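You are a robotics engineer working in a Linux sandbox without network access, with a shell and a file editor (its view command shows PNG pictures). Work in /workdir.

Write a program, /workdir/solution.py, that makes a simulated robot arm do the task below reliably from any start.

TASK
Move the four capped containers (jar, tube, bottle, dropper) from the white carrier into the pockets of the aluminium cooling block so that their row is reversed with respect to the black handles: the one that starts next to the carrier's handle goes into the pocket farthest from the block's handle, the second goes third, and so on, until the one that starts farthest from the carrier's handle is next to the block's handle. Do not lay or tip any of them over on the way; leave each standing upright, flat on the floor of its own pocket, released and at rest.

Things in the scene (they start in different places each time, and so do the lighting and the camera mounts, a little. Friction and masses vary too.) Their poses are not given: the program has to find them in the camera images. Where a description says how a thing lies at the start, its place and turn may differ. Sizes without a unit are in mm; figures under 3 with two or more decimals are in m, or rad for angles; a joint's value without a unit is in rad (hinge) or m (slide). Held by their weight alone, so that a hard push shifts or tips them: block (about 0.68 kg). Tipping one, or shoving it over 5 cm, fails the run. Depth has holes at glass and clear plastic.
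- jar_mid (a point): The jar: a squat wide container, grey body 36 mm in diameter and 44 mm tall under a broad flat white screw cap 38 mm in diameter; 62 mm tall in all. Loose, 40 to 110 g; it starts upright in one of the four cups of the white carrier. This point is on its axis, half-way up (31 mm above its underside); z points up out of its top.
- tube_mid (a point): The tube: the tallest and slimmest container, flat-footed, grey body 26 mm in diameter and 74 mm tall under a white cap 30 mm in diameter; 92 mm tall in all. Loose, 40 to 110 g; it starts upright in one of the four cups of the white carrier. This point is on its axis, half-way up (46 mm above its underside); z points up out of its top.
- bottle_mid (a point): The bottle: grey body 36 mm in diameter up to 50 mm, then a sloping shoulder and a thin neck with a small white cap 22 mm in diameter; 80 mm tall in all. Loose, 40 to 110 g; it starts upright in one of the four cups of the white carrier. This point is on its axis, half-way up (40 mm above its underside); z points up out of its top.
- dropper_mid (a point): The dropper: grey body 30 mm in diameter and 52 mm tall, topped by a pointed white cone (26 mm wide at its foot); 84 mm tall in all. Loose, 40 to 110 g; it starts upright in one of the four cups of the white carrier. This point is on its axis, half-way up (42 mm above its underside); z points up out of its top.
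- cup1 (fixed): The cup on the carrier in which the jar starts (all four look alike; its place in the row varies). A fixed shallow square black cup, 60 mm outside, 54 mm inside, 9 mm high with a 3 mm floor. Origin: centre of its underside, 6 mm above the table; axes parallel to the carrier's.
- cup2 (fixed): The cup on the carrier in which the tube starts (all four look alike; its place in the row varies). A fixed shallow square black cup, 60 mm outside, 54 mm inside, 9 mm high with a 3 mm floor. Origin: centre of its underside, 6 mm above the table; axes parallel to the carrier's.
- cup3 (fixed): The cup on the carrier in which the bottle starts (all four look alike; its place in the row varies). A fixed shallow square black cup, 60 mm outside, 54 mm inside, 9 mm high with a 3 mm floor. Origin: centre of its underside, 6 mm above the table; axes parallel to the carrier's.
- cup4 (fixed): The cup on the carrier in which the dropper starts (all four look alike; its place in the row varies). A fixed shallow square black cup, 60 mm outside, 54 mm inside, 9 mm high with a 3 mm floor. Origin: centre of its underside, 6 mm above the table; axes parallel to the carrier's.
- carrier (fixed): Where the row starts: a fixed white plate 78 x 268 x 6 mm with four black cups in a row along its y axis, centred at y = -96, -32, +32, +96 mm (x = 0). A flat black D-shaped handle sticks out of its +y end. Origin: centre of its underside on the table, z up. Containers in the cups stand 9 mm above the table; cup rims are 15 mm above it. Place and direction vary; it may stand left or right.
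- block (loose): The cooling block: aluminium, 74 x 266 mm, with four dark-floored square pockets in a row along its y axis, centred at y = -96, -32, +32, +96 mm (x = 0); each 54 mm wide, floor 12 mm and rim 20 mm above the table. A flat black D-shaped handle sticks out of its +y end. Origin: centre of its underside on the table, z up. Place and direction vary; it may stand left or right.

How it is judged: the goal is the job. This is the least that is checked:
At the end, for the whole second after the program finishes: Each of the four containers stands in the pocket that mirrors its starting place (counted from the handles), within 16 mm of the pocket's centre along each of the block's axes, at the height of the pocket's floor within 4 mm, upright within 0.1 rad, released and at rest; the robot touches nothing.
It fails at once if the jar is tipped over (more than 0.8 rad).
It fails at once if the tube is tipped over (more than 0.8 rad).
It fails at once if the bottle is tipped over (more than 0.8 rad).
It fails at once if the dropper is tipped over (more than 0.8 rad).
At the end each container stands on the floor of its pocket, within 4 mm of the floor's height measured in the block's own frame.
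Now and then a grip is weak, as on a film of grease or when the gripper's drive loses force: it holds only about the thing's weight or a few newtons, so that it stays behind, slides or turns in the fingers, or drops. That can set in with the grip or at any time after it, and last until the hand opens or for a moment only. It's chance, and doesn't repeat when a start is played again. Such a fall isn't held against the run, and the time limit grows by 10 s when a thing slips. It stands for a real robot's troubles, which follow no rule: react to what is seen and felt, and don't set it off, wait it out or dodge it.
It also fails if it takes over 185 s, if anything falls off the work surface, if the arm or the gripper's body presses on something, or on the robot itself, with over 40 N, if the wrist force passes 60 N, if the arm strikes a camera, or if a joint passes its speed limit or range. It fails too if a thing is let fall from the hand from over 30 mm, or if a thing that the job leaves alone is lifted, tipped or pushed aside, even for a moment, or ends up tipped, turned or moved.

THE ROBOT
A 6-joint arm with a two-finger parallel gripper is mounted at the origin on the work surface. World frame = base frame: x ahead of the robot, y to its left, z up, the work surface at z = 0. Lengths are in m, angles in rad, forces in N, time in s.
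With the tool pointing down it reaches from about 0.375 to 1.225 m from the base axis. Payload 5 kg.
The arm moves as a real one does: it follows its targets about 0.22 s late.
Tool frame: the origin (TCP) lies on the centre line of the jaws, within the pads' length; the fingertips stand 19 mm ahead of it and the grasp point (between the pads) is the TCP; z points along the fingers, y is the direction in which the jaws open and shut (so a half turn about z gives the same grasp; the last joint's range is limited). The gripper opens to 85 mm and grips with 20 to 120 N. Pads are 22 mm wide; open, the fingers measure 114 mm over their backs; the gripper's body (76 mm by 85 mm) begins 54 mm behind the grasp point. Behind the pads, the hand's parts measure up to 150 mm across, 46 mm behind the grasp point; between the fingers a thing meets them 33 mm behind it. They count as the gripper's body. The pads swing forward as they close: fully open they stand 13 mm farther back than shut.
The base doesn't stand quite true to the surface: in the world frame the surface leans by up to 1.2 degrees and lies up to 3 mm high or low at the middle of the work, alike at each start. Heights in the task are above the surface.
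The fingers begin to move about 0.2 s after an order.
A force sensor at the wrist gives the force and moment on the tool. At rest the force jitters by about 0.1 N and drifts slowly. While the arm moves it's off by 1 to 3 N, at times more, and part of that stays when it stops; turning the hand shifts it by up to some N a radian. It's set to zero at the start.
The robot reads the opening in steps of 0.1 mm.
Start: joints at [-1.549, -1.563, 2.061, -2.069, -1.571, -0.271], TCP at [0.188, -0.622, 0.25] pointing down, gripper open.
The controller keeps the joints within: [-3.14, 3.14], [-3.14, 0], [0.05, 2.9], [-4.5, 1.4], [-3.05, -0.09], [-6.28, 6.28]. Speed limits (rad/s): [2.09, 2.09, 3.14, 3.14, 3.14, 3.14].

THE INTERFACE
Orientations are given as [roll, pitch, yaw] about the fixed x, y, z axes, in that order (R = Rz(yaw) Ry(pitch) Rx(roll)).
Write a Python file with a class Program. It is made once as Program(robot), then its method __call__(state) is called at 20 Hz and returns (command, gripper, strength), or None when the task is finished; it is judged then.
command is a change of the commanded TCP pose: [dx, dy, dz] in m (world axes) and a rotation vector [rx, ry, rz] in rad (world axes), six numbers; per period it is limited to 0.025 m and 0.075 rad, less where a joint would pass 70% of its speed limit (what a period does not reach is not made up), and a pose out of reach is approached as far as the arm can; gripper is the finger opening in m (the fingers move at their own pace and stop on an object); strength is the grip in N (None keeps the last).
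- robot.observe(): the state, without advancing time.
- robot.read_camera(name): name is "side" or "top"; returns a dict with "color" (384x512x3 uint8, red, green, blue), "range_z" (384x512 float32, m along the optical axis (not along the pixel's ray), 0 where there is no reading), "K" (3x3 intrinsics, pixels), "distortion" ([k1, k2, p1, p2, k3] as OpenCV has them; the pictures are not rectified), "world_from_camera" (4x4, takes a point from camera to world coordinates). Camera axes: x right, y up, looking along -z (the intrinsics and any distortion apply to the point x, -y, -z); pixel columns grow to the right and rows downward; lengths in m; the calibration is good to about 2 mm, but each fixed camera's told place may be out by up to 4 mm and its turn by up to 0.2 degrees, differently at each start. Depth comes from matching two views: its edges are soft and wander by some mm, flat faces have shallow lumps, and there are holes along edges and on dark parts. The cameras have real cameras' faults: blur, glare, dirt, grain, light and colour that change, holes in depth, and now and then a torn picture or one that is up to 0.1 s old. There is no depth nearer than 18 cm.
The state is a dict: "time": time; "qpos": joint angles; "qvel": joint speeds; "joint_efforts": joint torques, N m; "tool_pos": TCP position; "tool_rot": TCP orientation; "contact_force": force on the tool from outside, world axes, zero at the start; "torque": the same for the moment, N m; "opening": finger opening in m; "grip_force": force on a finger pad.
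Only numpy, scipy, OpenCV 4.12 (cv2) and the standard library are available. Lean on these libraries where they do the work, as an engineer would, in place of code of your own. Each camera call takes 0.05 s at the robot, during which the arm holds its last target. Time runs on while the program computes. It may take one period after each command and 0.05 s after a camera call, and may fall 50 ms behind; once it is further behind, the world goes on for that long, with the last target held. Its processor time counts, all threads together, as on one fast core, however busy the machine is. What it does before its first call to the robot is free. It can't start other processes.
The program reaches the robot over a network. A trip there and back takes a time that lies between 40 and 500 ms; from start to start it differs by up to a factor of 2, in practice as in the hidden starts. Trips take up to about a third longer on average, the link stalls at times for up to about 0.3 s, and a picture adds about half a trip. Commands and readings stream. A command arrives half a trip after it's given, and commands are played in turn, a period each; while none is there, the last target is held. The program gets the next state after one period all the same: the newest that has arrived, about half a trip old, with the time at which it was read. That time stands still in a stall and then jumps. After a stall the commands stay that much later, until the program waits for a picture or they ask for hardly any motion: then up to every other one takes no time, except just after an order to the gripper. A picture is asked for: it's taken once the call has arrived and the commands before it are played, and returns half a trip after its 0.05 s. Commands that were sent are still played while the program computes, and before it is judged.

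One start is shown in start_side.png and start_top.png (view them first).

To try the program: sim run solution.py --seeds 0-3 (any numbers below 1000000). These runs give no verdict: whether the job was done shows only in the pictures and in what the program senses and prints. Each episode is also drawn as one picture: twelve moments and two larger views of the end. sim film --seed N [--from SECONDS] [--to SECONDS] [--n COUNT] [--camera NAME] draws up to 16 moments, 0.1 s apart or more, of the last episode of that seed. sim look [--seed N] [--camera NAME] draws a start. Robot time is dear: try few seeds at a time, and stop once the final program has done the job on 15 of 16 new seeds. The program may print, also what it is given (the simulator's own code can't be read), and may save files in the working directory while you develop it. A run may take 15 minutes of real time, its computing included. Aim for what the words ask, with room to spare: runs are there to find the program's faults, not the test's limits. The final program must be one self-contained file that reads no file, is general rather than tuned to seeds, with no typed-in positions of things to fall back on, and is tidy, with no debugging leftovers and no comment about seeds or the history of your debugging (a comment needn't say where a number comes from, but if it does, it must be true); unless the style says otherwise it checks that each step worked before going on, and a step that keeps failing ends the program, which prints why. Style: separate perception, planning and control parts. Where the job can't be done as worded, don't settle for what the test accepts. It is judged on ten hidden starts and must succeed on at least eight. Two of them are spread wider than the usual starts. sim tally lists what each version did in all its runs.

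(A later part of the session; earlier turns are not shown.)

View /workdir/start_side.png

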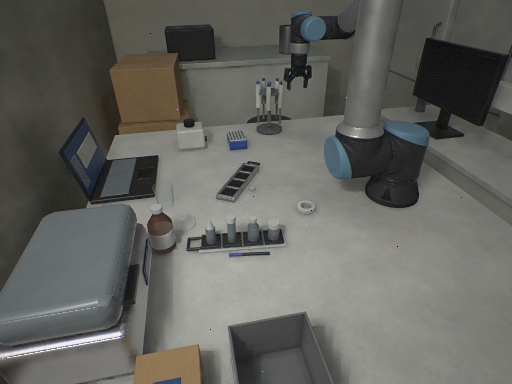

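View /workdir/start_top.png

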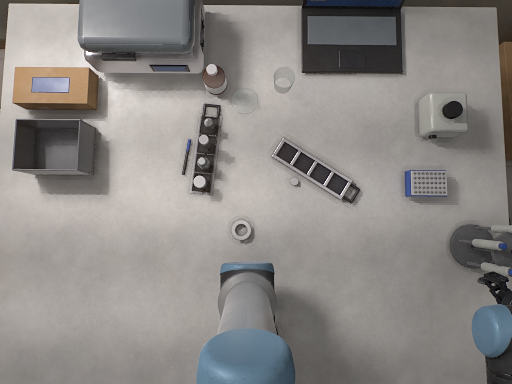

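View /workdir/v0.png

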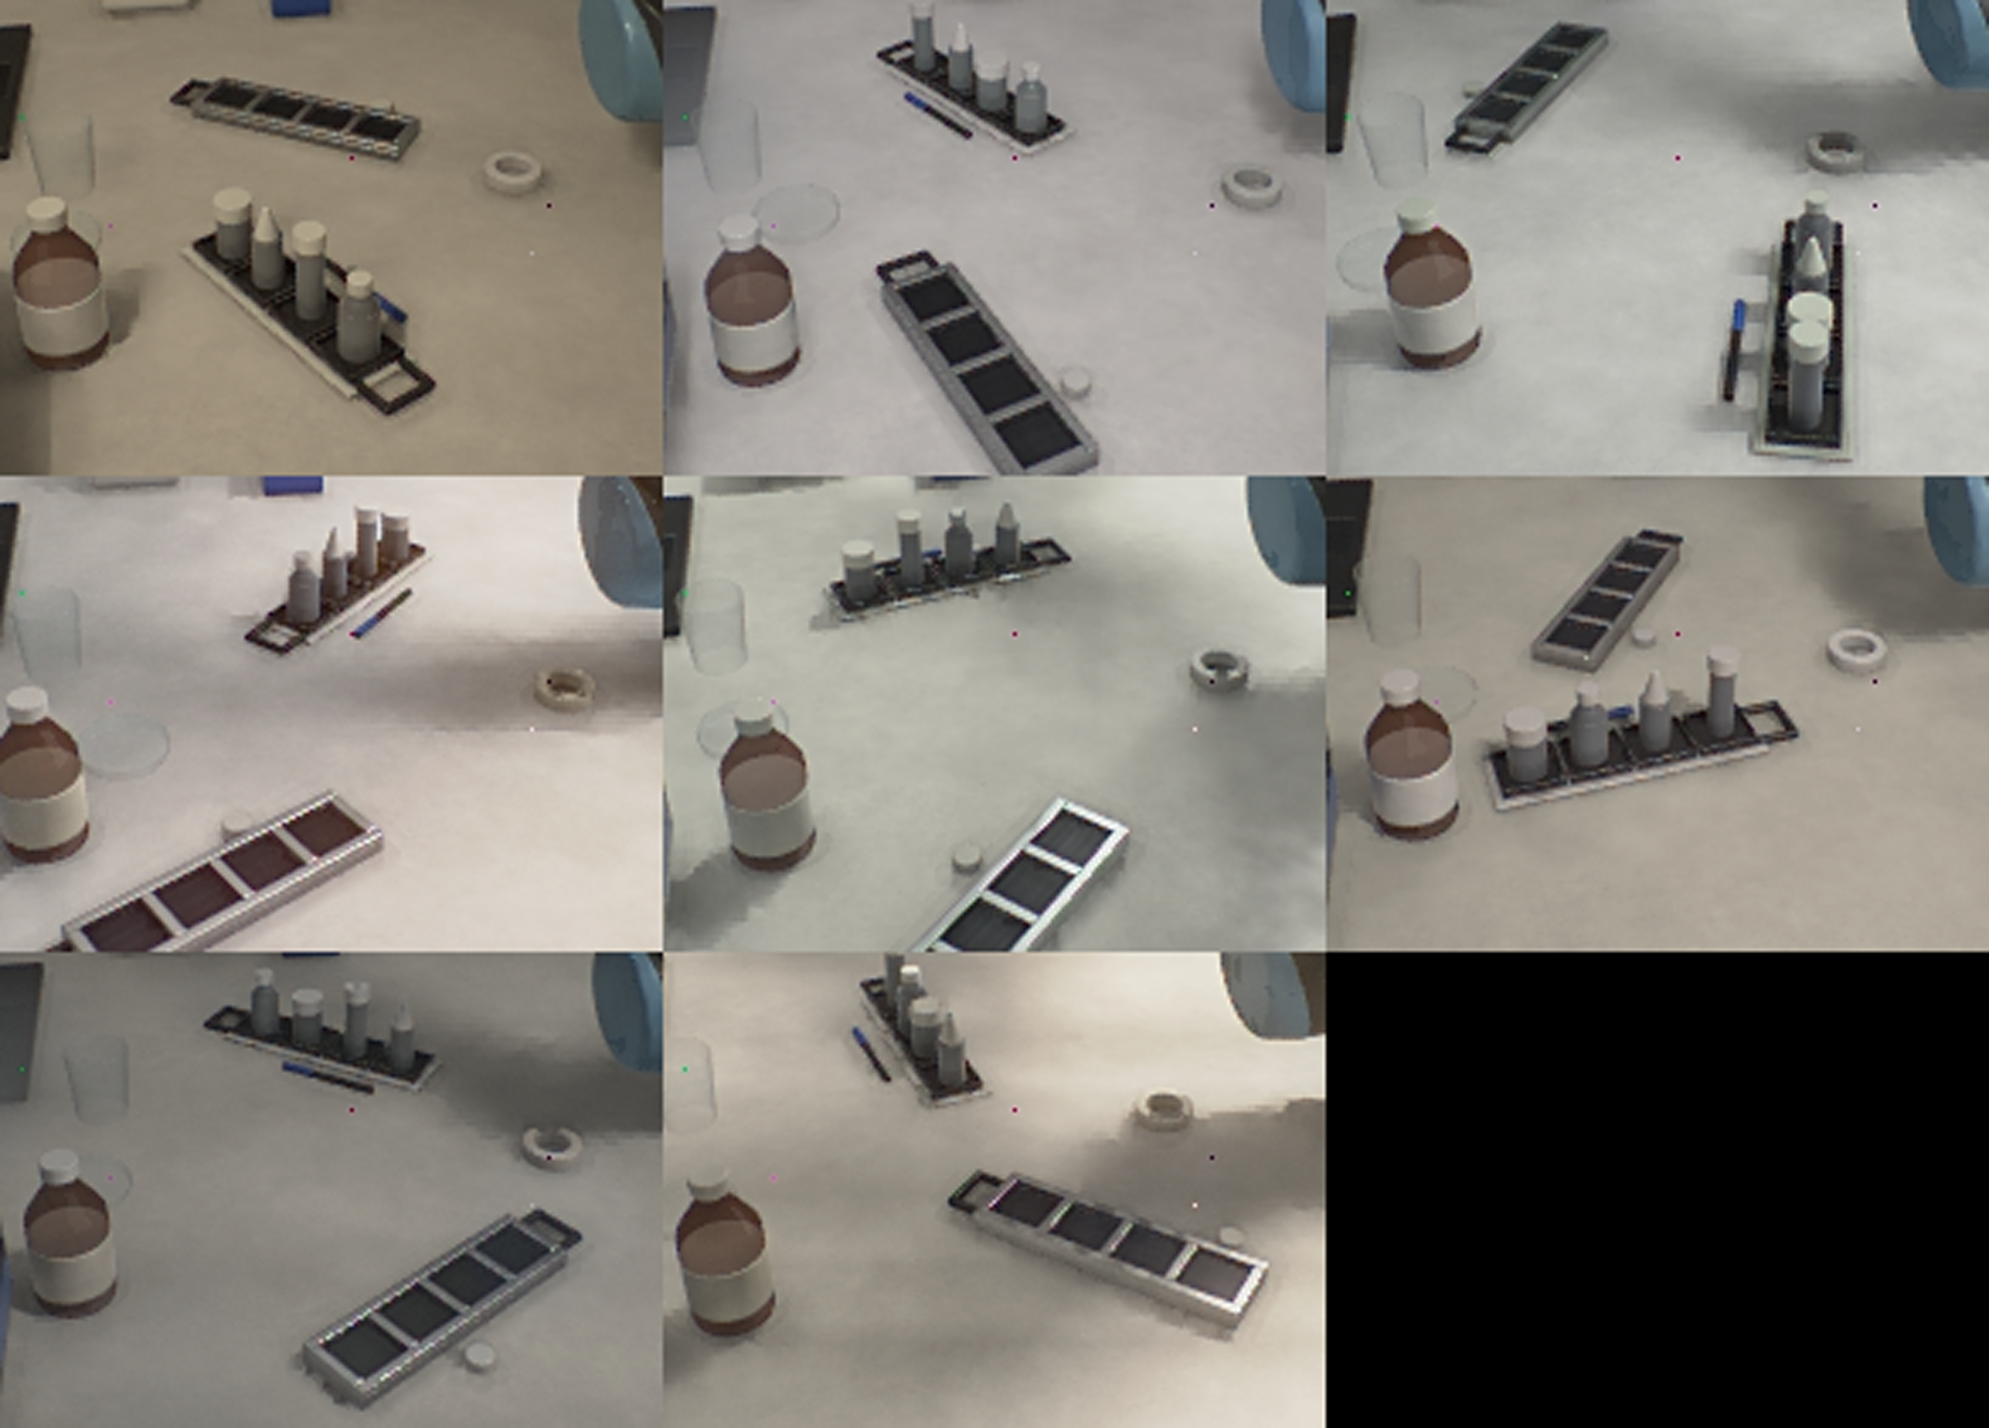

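```bash
cd /workdir; cat > p_head.py <<'E'
"""Move four containers from the carrier into the cooling block, in reversed order.

The file has four parts: the task's dimensions, perception, planning and control.
Unless a name says "world", coordinates are in the table frame: the robot's base
frame tilted and shifted so that the work surface is z = 0. Units are m, rad, N, s.
"""
from dataclasses import dataclass, replace

import cv2
import numpy as np
from scipy import ndimage, optimize, sparse
from scipy.sparse import csgraph
from scipy.spatial.transform import Rotation

cv2.setNumThreads(1)


class Failure(Exception):
    """A step cannot be completed; the message says why."""


# ======================================================================================
# Dimensions
# ======================================================================================

@dataclass(frozen=True)
class Kind:
    """A container: (height, radius) outlines of its two colours, and how to hold it."""
    name: str
    grey: tuple
    white: tuple
    grasp_height: float     # of the TCP above the container's underside
    grasp_width: float      # opening of the jaws when they hold it there

    @property
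    def height(self):
        return self.white[-1][0]

    @property
    def radius(self):
        return max(r for _, r in self.grey + self.white)


KINDS = (
    Kind("tube", ((0, .013), (.074, .013)), ((.074, .015), (.092, .015)), .068, .030),
    Kind("dropper", ((0, .015), (.052, .015)), ((.052, .013), (.084, .002)), .056, .030),
    Kind("bottle", ((0, .018), (.050, .018), (.062, .009), (.066, .009)),
         ((.066, .011), (.080, .011)), .053, .036),
    Kind("jar", ((0, .018), (.044, .018)), ((.044, .019), (.062, .019)), .044, .038),
)

SLOT_Y = np.array([.096, .032, -.032, -.096])   # slots of a rack, counted from its handle
HANDLE_LENGTH, HANDLE_HALF_WIDTH, HANDLE_BAR = .042, .028, .008


@dataclass(frozen=True)
class RackModel:
    name: str
    half_size: tuple        # of its outline, without the handle
    dark_half: float        # half the side of a slot's dark square
    floor: float
    rim: float
    handle_height: float


CARRIER = RackModel("carrier", (.039, .134), .030, .009, .015, .005)
BLOCK = RackModel("block", (.037, .133), .027, .012, .020, .012)
INNER_HALF = .027           # half the inside width of a cup or pocket


def rot2(angle):
    c, s = np.cos(angle), np.sin(angle)
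    return np.array([[c, -s], [s, c]])


def heading(angle):
    return np.array([np.cos(angle), np.sin(angle)])


def wrap(angle, period=2 * np.pi):
    return (angle + period / 2) % period - period / 2


def at_height(xy, z):
    xy = np.asarray(xy, float)
    return np.concatenate([xy, np.broadcast_to(z, xy.shape[:-1])[..., None]], -1)


def rigid(rotvec, shift):
    pose = np.eye(4)
    pose[:3, :3] = Rotation.from_rotvec(rotvec).as_matrix()
    pose[:3, 3] = shift
    return pose


def transform(pose, points):
    return points @ pose[:3, :3].T + pose[:3, 3]


@dataclass(frozen=True)
class Rack:
    """The carrier or the block, somewhere on the table."""
    model: RackModel
    xy: np.ndarray
    yaw: float

    def to_table(self, local):
        return np.asarray(local) @ rot2(self.yaw).T + self.xy

    def to_local(self, xy):
        return (np.asarray(xy) - self.xy) @ rot2(self.yaw)

    def slot(self, index):
        return self.to_table([0, SLOT_Y[index]])

    def moved(self, step):
        return replace(self, xy=self.xy + step[:2], yaw=self.yaw + step[2])

E
cat > p_perc.py <<'E'

# ======================================================================================
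# Perception
# ======================================================================================

class Grid:
    """A raster over the part of the table that the arm can work on; rows run along x."""
    CELL = .004
    ORIGIN = np.array([.10, -.72])
    SHAPE = (260, 360)
    XY = ORIGIN + CELL * np.moveaxis(np.indices(SHAPE), 0, -1)

    @classmethod
    def index(cls, xy):
        ij = np.rint((np.asarray(xy) - cls.ORIGIN) / cls.CELL).astype(int)
        ij = np.clip(ij, 0, np.array(cls.SHAPE) - 1)
        return ij[..., 0], ij[..., 1]


class View:
    """The median of a few frames of one camera, with that camera's pose."""

    def __init__(self, frames):
        self.K = np.asarray(frames[0]["K"], float)
        self.pose = np.asarray(frames[0]["world_from_camera"], float)
        self.depth_scale = 1.0
        greys = [f["color"].astype(np.float32).mean(2) + 1 for f in frames]
        grey = np.median([g * (greys[0].mean() / g.mean()) for g in greys], axis=0)
        ranges = np.sort([f["range_z"] for f in frames], axis=0)
        middle = len(frames) - 1 - (ranges > 0).sum(0) // 2     # of the valid readings
        depth = np.take_along_axis(ranges, middle[None], 0)[0]
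        maps = cv2.initUndistortRectifyMap(self.K, np.asarray(frames[0]["distortion"], float),
                                           None, self.K, grey.shape[::-1], cv2.CV_32FC1)
        self.grey = cv2.remap(grey.astype(np.float32), *maps, cv2.INTER_LINEAR)
        self.depth = cv2.remap(depth, *maps, cv2.INTER_NEAREST)
        self.pixels = np.moveaxis(np.indices(grey.shape)[::-1], 0, -1)

    def rays(self, pixels):
        """Rays through pixels, in camera axes, scaled to unit depth."""
        xy = (pixels - self.K[:2, 2]) / np.diag(self.K)[:2]
        return at_height(xy * [1, -1], -1.0)

    def project(self, points):
        p = (points - self.pose[:3, 3]) @ self.pose[:3, :3]
        return p[..., :2] * [1, -1] / -p[..., 2:] * np.diag(self.K)[:2] + self.K[:2, 2]

    def on_level(self, pixels, z, pose=None):
        """Where the rays through pixels meet the level z."""
        pose = self.pose if pose is None else pose
        rays = self.rays(pixels) @ pose[:3, :3].T
        return pose[:2, 3] + rays[..., :2] * ((z - pose[2, 3]) / rays[..., 2])[..., None]

    def cloud(self):
        """One point per pixel; NaN where there is no depth."""
        depth = np.where(self.depth > 0, self.depth * self.depth_scale, np.nan)
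        return transform(self.pose, self.rays(self.pixels) * depth[..., None])

    def sample(self, image, points):
        uv = self.project(points)
        return ndimage.map_coordinates(image, [uv[..., 1], uv[..., 0]], order=1, mode="nearest")


def fit_surface(view):
    """Fit z = a x + b y + c to the bare table in front of the robot."""
    points = view.cloud()[::2, ::2].reshape(-1, 3)
    points = points[(abs(points[:, 0] - .6) < .3) & (abs(points[:, 1]) < .5) & (abs(points[:, 2]) < .04)]
    if len(points) < 500:
        raise Failure("the table is not seen in the depth picture")
    terms = at_height(points[:, :2], 1.0)
    inliers = np.ones(len(points), bool)
    for tolerance in (.015, .008, .005, .005):
        plane = np.linalg.lstsq(terms[inliers], points[inliers, 2], rcond=None)[0]
        inliers = abs(terms @ plane - points[:, 2]) < tolerance
    return plane


def table_from_world(plane):
    return rigid([-plane[1], plane[0], 0], [0, 0, -plane[2]])


def height_map(view):
    """The greatest height seen in each grid cell; 0 where nothing is seen."""
    cloud = view.cloud().reshape(-1, 3)
    cloud = cloud[np.isfinite(cloud[:, 2])]
    heights = np.zeros(Grid.SHAPE, np.float32)
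    np.maximum.at(heights, Grid.index(cloud[:, :2]), cloud[:, 2].astype(np.float32))
    return cv2.morphologyEx(heights, cv2.MORPH_CLOSE, np.ones((3, 3), np.uint8))


# --- Racks ----------------------------------------------------------------------------

def slot_distance(local):
    """Offsets (x, y) of rack points from the nearest slot centre, as absolute values."""
    return np.stack([abs(local[..., 0]), abs(local[..., 1, None] - SLOT_Y).min(-1)], -1)


def handle_depth(model, local):
    """How far rack points lie inside the handle's outline (negative outside)."""
    end = model.half_size[1]
    inside = np.minimum(HANDLE_HALF_WIDTH - abs(local[..., 0]), end + HANDLE_LENGTH - local[..., 1])
    return np.where(local[..., 1] > end, inside, -1.0)


def rack_template(model, yaw):
    """Correlation kernels for a rack: its dark-light pattern and its slot centres."""
    local = Grid.CELL * (np.moveaxis(np.indices((99, 99)), 0, -1) - 49) @ rot2(yaw)
    offset, handle = slot_distance(local), handle_depth(model, local)
    centres = np.linalg.norm(offset, axis=-1) < .012
    dark = (offset.max(-1) < model.dark_half) | ((handle > 0) & (handle < HANDLE_BAR))
    light = ~dark & (abs(local[..., 0]) < .048) & (abs(local[..., 1]) < .185)
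    if model is CARRIER:
        dark &= np.linalg.norm(offset, axis=-1) > .022
    return np.float32(dark / dark.sum() - light / light.sum()), np.float32(centres / centres.sum())


def search_rack(view, model, heights):
    """Coarse pose of a rack: dark squares in a row, filled (carrier) or empty (block)."""
    flat = view.sample(view.grey, at_height(Grid.XY, model.rim))
    surround = cv2.blur(cv2.morphologyEx(flat, cv2.MORPH_CLOSE, np.ones((21, 21), np.uint8)), (9, 9))
    darkness = np.clip(1 - flat / surround, 0, .6) / .6
    filled = ((heights > .04) & (heights < .125)).astype(np.float32)
    occupancy = filled - 1 if model is CARRIER else -(heights > .04).astype(np.float32)
    best_score, best = -np.inf, None
    for yaw in np.radians(np.arange(0, 180, 5)):
        pattern, centres = rack_template(model, yaw)
        score = cv2.filter2D(darkness, -1, pattern + pattern[::-1, ::-1]) / 2
        score += .5 * cv2.filter2D(occupancy, -1, centres)
        cell = np.unravel_index(score.argmax(), score.shape)
        if score[cell] > best_score:
            best_score, best = score[cell], Rack(model, Grid.XY[cell], yaw)
    return best


def rack_edges(rack, eye):
    """Points on the outlines of a rack's dark squares, with their dark-to-light normals."""
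    model, eye = rack.model, rack.to_local(eye[:2])
    points, normals = [], []
    for index, slot_y in enumerate(SLOT_Y):
        for normal in np.array([[1., 0], [-1, 0], [0, 1], [0, -1]]):
            between_slots = normal[1] != 0 and abs(slot_y + normal[1] * .064) < .1
            if model is CARRIER and (between_slots or (index == 0 and normal[1] > 0)):
                continue
            middle = [0, slot_y] + normal * model.dark_half
            # A cup's outline runs along its foot where its outer wall faces the camera.
            z = .006 if model is CARRIER and (eye - middle) @ normal > 0 else model.rim
            for along in np.linspace(-.022, .022, 9):
                points.append([*(middle + along * normal[::-1]), z])
                normals.append(normal)
    return np.array(points), np.array(normals)


def refine_rack(view, rack, reach=.012):
    """Fit a rack to the edges in a picture. Returns it and the share of edges seen."""
    points, normals = rack_edges(rack, view.pose[:3, 3])
    shade = np.log(cv2.GaussianBlur(view.grey, (0, 0), .6) + 8)

    def contrast(step):
        moved = rack.moved(np.asarray(step) * [1, 1, 10])
        light, dark = (view.sample(shade, at_height(moved.to_table(points[:, :2] + side * normals), points[:, 2]))
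                       for side in (.003, -.003))
        return light - dark

    def cost(step):
        return -np.tanh(contrast(step)).mean()

    shifts = np.arange(-reach, reach + 1e-6, .003)
    start = min(([x, y, 0] for x in shifts for y in shifts), key=cost)
    step = optimize.minimize(cost, start, method="Nelder-Mead", options={
        "initial_simplex": start + np.vstack([np.zeros(3), .002 * np.eye(3)]), "xatol": 5e-5}).x
    return rack.moved(step * [1, 1, 10]), (contrast(step) > .1).mean()


def handle_darkness(view, rack):
    """How much darker than its surroundings the place of the handle is."""
    local = np.mgrid[-.044:.0441:.002, .140:.190:.002].reshape(2, -1).T
    inside = handle_depth(rack.model, local)
    grey = view.sample(view.grey, at_height(rack.to_table(local), rack.model.handle_height))
    return 1 - grey[(inside > 0) & (inside < HANDLE_BAR)].mean() / grey[inside < -.004].mean()


def find_rack(view, model, heights):
    rack, _ = refine_rack(view, search_rack(view, model, heights))
    ends = [rack, rack.moved(np.array([0, 0, np.pi]))]
    darkness = [handle_darkness(view, end) for end in ends]
    rack, seen = refine_rack(view, ends[np.argmax(darkness)], reach=.003)
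    if seen < .5:
        raise Failure(f"the {model.name} is not found")
    if np.ptp(darkness) < .12:
        raise Failure(f"the {model.name}'s handle is not made out")
    return rack


# --- Calibration ----------------------------------------------------------------------

class Calibration:
    """Camera poses and the table's plane, adjusted until both cameras agree.

    Each camera's told pose is some mm off. Both see the same table and the same two
    racks, so a least-squares adjustment cancels a good part of those errors.
    """
    CAMERA_SIGMA = np.array([.002] * 3 + [.0025] * 3 + [.003])      # turn, place, depth scale
    PLANE_SIGMA = np.array([.02, .02, .002])                        # two slopes, height

    def __init__(self, views):
        """Level each view on its own picture of the table."""
        self.told = {name: view.pose for name, view in views.items()}
        self.table_points, self.poses = {}, {}
        self.scales = dict.fromkeys(views, 1.0)
        probes = np.array([[x, y] for x in (.4, .8) for y in (-.35, .35)])
        for name, view in views.items():
            plane = fit_surface(view)
            on_table = at_height(probes, at_height(probes, 1.0) @ plane)
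            self.table_points[name] = transform(np.linalg.inv(view.pose), on_table)
            self.poses[name] = table_from_world(plane) @ view.pose
        self.table_from_world = None
        self.apply(views)

    def apply(self, views):
        for name, view in views.items():
            view.pose, view.depth_scale = self.poses[name], self.scales[name]

    def adjust(self, views, racks):
        """Adjust the poses, given the racks as the top camera sees them."""
        top, side = views["top"], views["side"]
        middle = np.mean([rack.xy for rack in racks], axis=0)
        matches = []
        for rack in racks:
            twin, seen = refine_rack(side, rack, reach=.021)
            if seen > .5:
                matches += [(top.project(at_height(rack.slot(i), rack.model.rim)),
                             side.project(at_height(twin.slot(i), rack.model.rim)), rack.model.rim)
                            for i in (0, 3)]

        def unpack(x):
            a, b, height = x[:3] * self.PLANE_SIGMA
            self.table_from_world = table_from_world([a, b, height - middle @ [a, b]])
            for name, error in zip(views, x[3:].reshape(-1, 7) * self.CAMERA_SIGMA):
                pose = self.told[name] @ rigid(error[:3], error[3:6])
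                self.poses[name], self.scales[name] = self.table_from_world @ pose, 1 + error[6]

        def residuals(x):
            unpack(x)
            flatness = [transform(self.poses[name], self.table_points[name] * self.scales[name])[:, 2] / .001
                        for name in views]
            mismatch = [(top.on_level(a, z, self.poses["top"]) - side.on_level(b, z, self.poses["side"])) / .0015
                        for a, b, z in matches]
            return np.concatenate([x, *flatness, *mismatch])

        self.dbg = residuals(optimize.least_squares(residuals, np.zeros(17)).x)
        self.apply(views)


# --- Containers -----------------------------------------------------------------------

def slices(outline):
    """Heights and radii of thin slices of a body of revolution."""
    z, r = np.array(outline).T
    heights = np.linspace(z[0], z[-1], int((z[-1] - z[0]) / .007) + 2)
    return heights, np.interp(heights, z, r)


def coverage(distance):
    """Share of a blurred pixel that lies inside an outline `distance` away (negative inside)."""
    return .5 - .5 * np.tanh(distance / .0025)


def fit_container(view, kind, near, floor, racks, reach=.012):
    """Fit an upright container to the top picture. Returns its place and the misfit (0 to 1).

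    The picture is modelled as white, grey, dark-slot and table regions, each of one
    unknown brightness, so the fit does not depend on the lighting.
    """
    u, v = np.rint(view.project(at_height(near, floor + .045))).astype(int)
    window = np.s_[max(v - 13, 0):v + 14, max(u - 13, 0):u + 14]
    pixels, grey = view.pixels[window].reshape(-1, 2), view.grey[window].ravel()
    weight = coverage((np.linalg.norm(pixels - [u, v], axis=1) - 10.5) * .002)
    dark = np.max([coverage(slot_distance(rack.to_local(view.on_level(pixels, rack.model.rim))).max(-1)
                            - rack.model.dark_half) for rack in racks], axis=0)
    parts = []
    for heights, radii in (slices(kind.white), slices(kind.grey)):
        parts.append((np.array([view.on_level(pixels, floor + z) for z in heights]), radii[:, None]))
    spread = np.linalg.norm(weight * (grey - np.average(grey, weights=weight ** 2)))

    def residuals(xy):
        white, body = (coverage((np.linalg.norm(hits - xy, axis=-1) - radii).min(0)) for hits, radii in parts)
        free = (1 - white) * (1 - body)
        regions = np.stack([white, (1 - white) * body, free * dark, free * (1 - dark)], 1) * weight[:, None]
        return (regions @ optimize.nnls(regions, grey * weight)[0] - grey * weight) / spread

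    shifts = np.arange(-reach, reach + 1e-6, .006)
    start = min((near + [x, y] for x in shifts for y in shifts), key=lambda xy: np.sum(residuals(xy) ** 2))
    fit = optimize.least_squares(residuals, start, x_scale=.01, max_nfev=12)
    return fit.x, 2 * fit.cost


def top_height(heights, xy):
    """Height of whatever stands at a place."""
    i, j = Grid.index(xy)
    return float(np.percentile(heights[max(i - 2, 0):i + 3, max(j - 2, 0):j + 3], 80))
E
cat > t1.py <<'E'
import pickle,time,glob,sys
exec(open('p_head.py').read()+open('p_perc.py').read())
np.set_printoptions(precision=1,suppress=True,linewidth=200)
tiles=[];avg={'carrier':[],'block':[]}
for fn in sorted(glob.glob('data/cap*')):
    fr=pickle.load(open(fn,'rb')); t=time.process_time()
    views={k:View(v) for k,v in fr.items()}; cal=Calibration(views); top=views['top']
    H=height_map(top)
    racks=[find_rack(top,m,H) for m in (CARRIER,BLOCK)]
    t1=time.process_time()-t
    tw=[refine_rack(views['side'],r,.021) for r in racks]
    print(fn,'t',round(t1,2),[(r.xy*1e3,(w.xy-r.xy)*1e3,round(np.degrees(w.yaw-r.yaw),1),round(s,2)) for r,(w,s) in zip(racks,tw)])
    cal.adjust(views,racks)
    r2=[refine_rack(top,r) for r in racks]
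    print('   adj',[((a.xy-b.xy)*1e3,round(s,2),round(handle_darkness(top,a),2),round(handle_darkness(top,a.moved(np.array([0,0,np.pi]))),2)) for (a,s),b in zip(r2,racks)],'plane',cal.dbg[:3]*cal.PLANE_SIGMA*1e3,'res',cal.dbg[25:]*1.5, 'maxprior',abs(cal.dbg[3:17]).max().round(1))
    racks=[r for r,_ in r2]; H=height_map(top)
    t=time.process_time()
    F=[[fit_container(top,k,racks[0].slot(i),.009,racks) for k in KINDS] for i in range(4)]
    C=np.array([[f[1] for f in row] for row in F]); _,a=optimize.linear_sum_assignment(C)
    for i in range(4): print('     ',KINDS[a[i]].name.ljust(8),C[i]*100,(racks[0].to_local(F[i][a[i]][0])-[0,SLOT_Y[i]])*1e3,round((top_height(H,F[i][a[i]][0])-.009-KINDS[a[i]].height)*1e3))
    for r in racks:
        loc=np.moveaxis(np.mgrid[-.06:.06:.0005,-.15:.2:.0005],0,-1)
        im=top.sample(top.grey,at_height(r.to_table(loc),r.model.handle_height)); avg[r.model.name].append(im/np.median(im[:10]))
print(time.process_time()-t)
im=np.vstack([np.mean(v,0) for v in avg.values()]); 
for k,v in avg.items():
    m=np.mean(v,0); print(k,'along',(m[110:130].mean(0)[560::4]*100).round()); print('across',(m[:,600:620].mean(1)[::4]*100).round())
cv2.imwrite('v0.png',cv2.resize(np.clip(im*180,0,255).astype(np.uint8),None,fx=2,fy=2))
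E
python3 t1.py | sed 's/np.float64//g;s/array//g'
```

View /workdir/v0.png

```text
data/cap_00.pkl t 0.7 [(([ 475.6, -119.9]), ([-5.2,  2.1]), (-0.6), (0.78)), (([465.3, 266.2]), ([-2.6,  4.8]), (-0.2), (1.0))]
   adj [(([-2. ,  0.9]), (1.0), np.float32(0.5), np.float32(0.01)), (([-1.4,  2.4]), (1.0), np.float32(0.35), np.float32(0.01))] plane [ 2.3 16.9  2. ] res [ 1.5 -0.2  0.   0.7 -1.1 -0.2 -0.3 -0.6] maxprior 2.0
      dropper  [22.6 13.8 16.2 42. ] [ 4.  -3.6] -20
      tube     [ 7.5  9.1 19.1 28.5] [ 1.4 -2. ] -6
      bottle   [23.9 23.  14.  27.6] [ 0.3 -3.1] -6
      jar      [24.8 27.2 13.  13.1] [4.2 2.4] 4
data/cap_01.pkl t 0.69 [(([590.4, 130.3]), ([-0.8,  4.6]), (-0.3), (0.79)), (([ 536.1, -203.3]), ([1.2, 6.2]), (-0.2), (0.99))]
   adj [(([-0.1,  1.4]), (0.9), np.float32(0.39), np.float32(0.01)), (([-0.2,  0.6]), (1.0), np.float32(0.44), np.float32(0.01))] plane [ 5.3 13.2  1.8] res [ 0.4  0.2  1.3  0.8 -0.6 -0.2 -1.  -1. ] maxprior 1.1
      bottle   [39.8 17.9 15.6 51.3] [-0.9  0.6] -6
      tube     [ 8.  12.6 19.9 24.1] [ 0.8 -3.9] -2
      dropper  [25.9 21.  22.7 35.6] [ 3.1 -2.9] -21
      jar      [20.6 16.6 10.1  5.1] [0.8 1.3] 0
data/cap_02.pkl t 0.68 [(([ 553.9, -225.6]), ([-0.3, -0.4]), (0.1), (0.86)), (([608. , 246.4]), ([ 0.1, -0.5]), (0.4), (1.0))]
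   adj [(([-0.1, -0.1]), (1.0), np.float32(0.51), np.float32(0.02)), (([-0.1, -0.2]), (1.0), np.float32(0.6), np.float32(-0.01))] plane [ 7.3 15.8 -0.6] res [ 0.1 -0.3  0.2 -0.1 -0.8 -0.   0.4  0.5] maxprior 0.6
      tube     [ 9.9 17.  23.1 25.7] [-2.9  2.9] -1
      dropper  [22.6 14.7 18.7 40.1] [ 1.8 -2.7] -21
      jar      [22.1 20.5 11.5  6.9] [-1.   0.2] 0
      bottle   [21.1 23.2 11.3 21. ] [ 0.4 -2.6] -6
data/cap_03.pkl t 0.66 [(([450. , 249.5]), ([ 3.6, -4.5]), (-0.1), (1.0)), (([ 642.7, -267.3]), ([ 4.6, -4.7]), (0.4), (0.97))]
   adj [(([ 1.9, -2.3]), (0.94), np.float32(0.39), np.float32(0.0)), (([ 2.3, -3.2]), (1.0), np.float32(0.41), np.float32(0.01))] plane [ 2.4 17.3  0.9] res [ 0.2 -0.1 -0.2  0.4  0.4 -0.2 -0.6  0.2] maxprior 0.7
      bottle   [29.2 23.  15.  34.2] [2.4 0.8] -4
      dropper  [31.8 22.7 22.5 50.3] [ 1.7 -5.2] -20
      jar      [20.3 18.5 17.1  8.2] [ 1.  -3.7] 4
      tube     [ 6.  11.6 15.1 11. ] [ 1.2 -7.7] -1
data/cap_04.pkl t 0.66 [(([ 538.2, -125.9]), ([ 3.2, -1.4]), (-0.0), (0.85)), (([437.9, 256.2]), ([ 1.2, -0.9]), (0.4), (1.0))]
   adj [(([1. , 0.2]), (1.0), np.float32(0.47), np.float32(-0.03)), (([ 0.6, -0. ]), (1.0), np.float32(0.52), np.float32(0.01))] plane [ 2.7 15.7 -0.7] res [-0.5  0.2 -0.9  0.2  0.4 -0.6  0.7  0.2] maxprior 0.5
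      jar      [25.4 22.2 15.1 11.2] [0.7 3.7] -2
      tube     [10.8 13.1 21.8 34.2] [1.1 0.1] -3
      bottle   [22.9 21.9 13.8 26. ] [-0.9  2.8] -9
      dropper  [20.  15.1 17.7 43.5] [ 2.2 -4.5] -17
data/cap_05.pkl t 0.67 [(([536.6, 179.6]), ([3.2, 1.9]), (0.2), (0.81)), (([659.8, -80.4]), ([2.1, 4.7]), (0.3), (0.99))]
   adj [(([0.7, 0.5]), (0.98), np.float32(0.42), np.float32(0.0)), (([ 1.3, -0.1]), (1.0), np.float32(0.54), np.float32(-0.01))] plane [ 3.6 17.5  1.5] res [-0.7  0.9 -0.7  1.2  0.1 -1.   1.  -1.2] maxprior 1.0
      jar      [22.1 23.2 17.4 12.1] [-2.6  3.3] 2
      tube     [11.9 14.8 24.1 38.5] [ 1.3 -4.6] -5
      dropper  [25.2 15.7 16.6 42.7] [-4.4  0.5] -23
      bottle   [26.9 15.5 10.5 38.2] [-4.5 -2.2] -7
Traceback (most recent call last):
  File "/workdir/t1.py", line 9, in <module>
    racks=[find_rack(top,m,H) for m in (CARRIER,BLOCK)]
           ~~~~~~~~~^^^^^^^^^
  File "<string>", line 305, in find_rack
Failure: the block is not found
```

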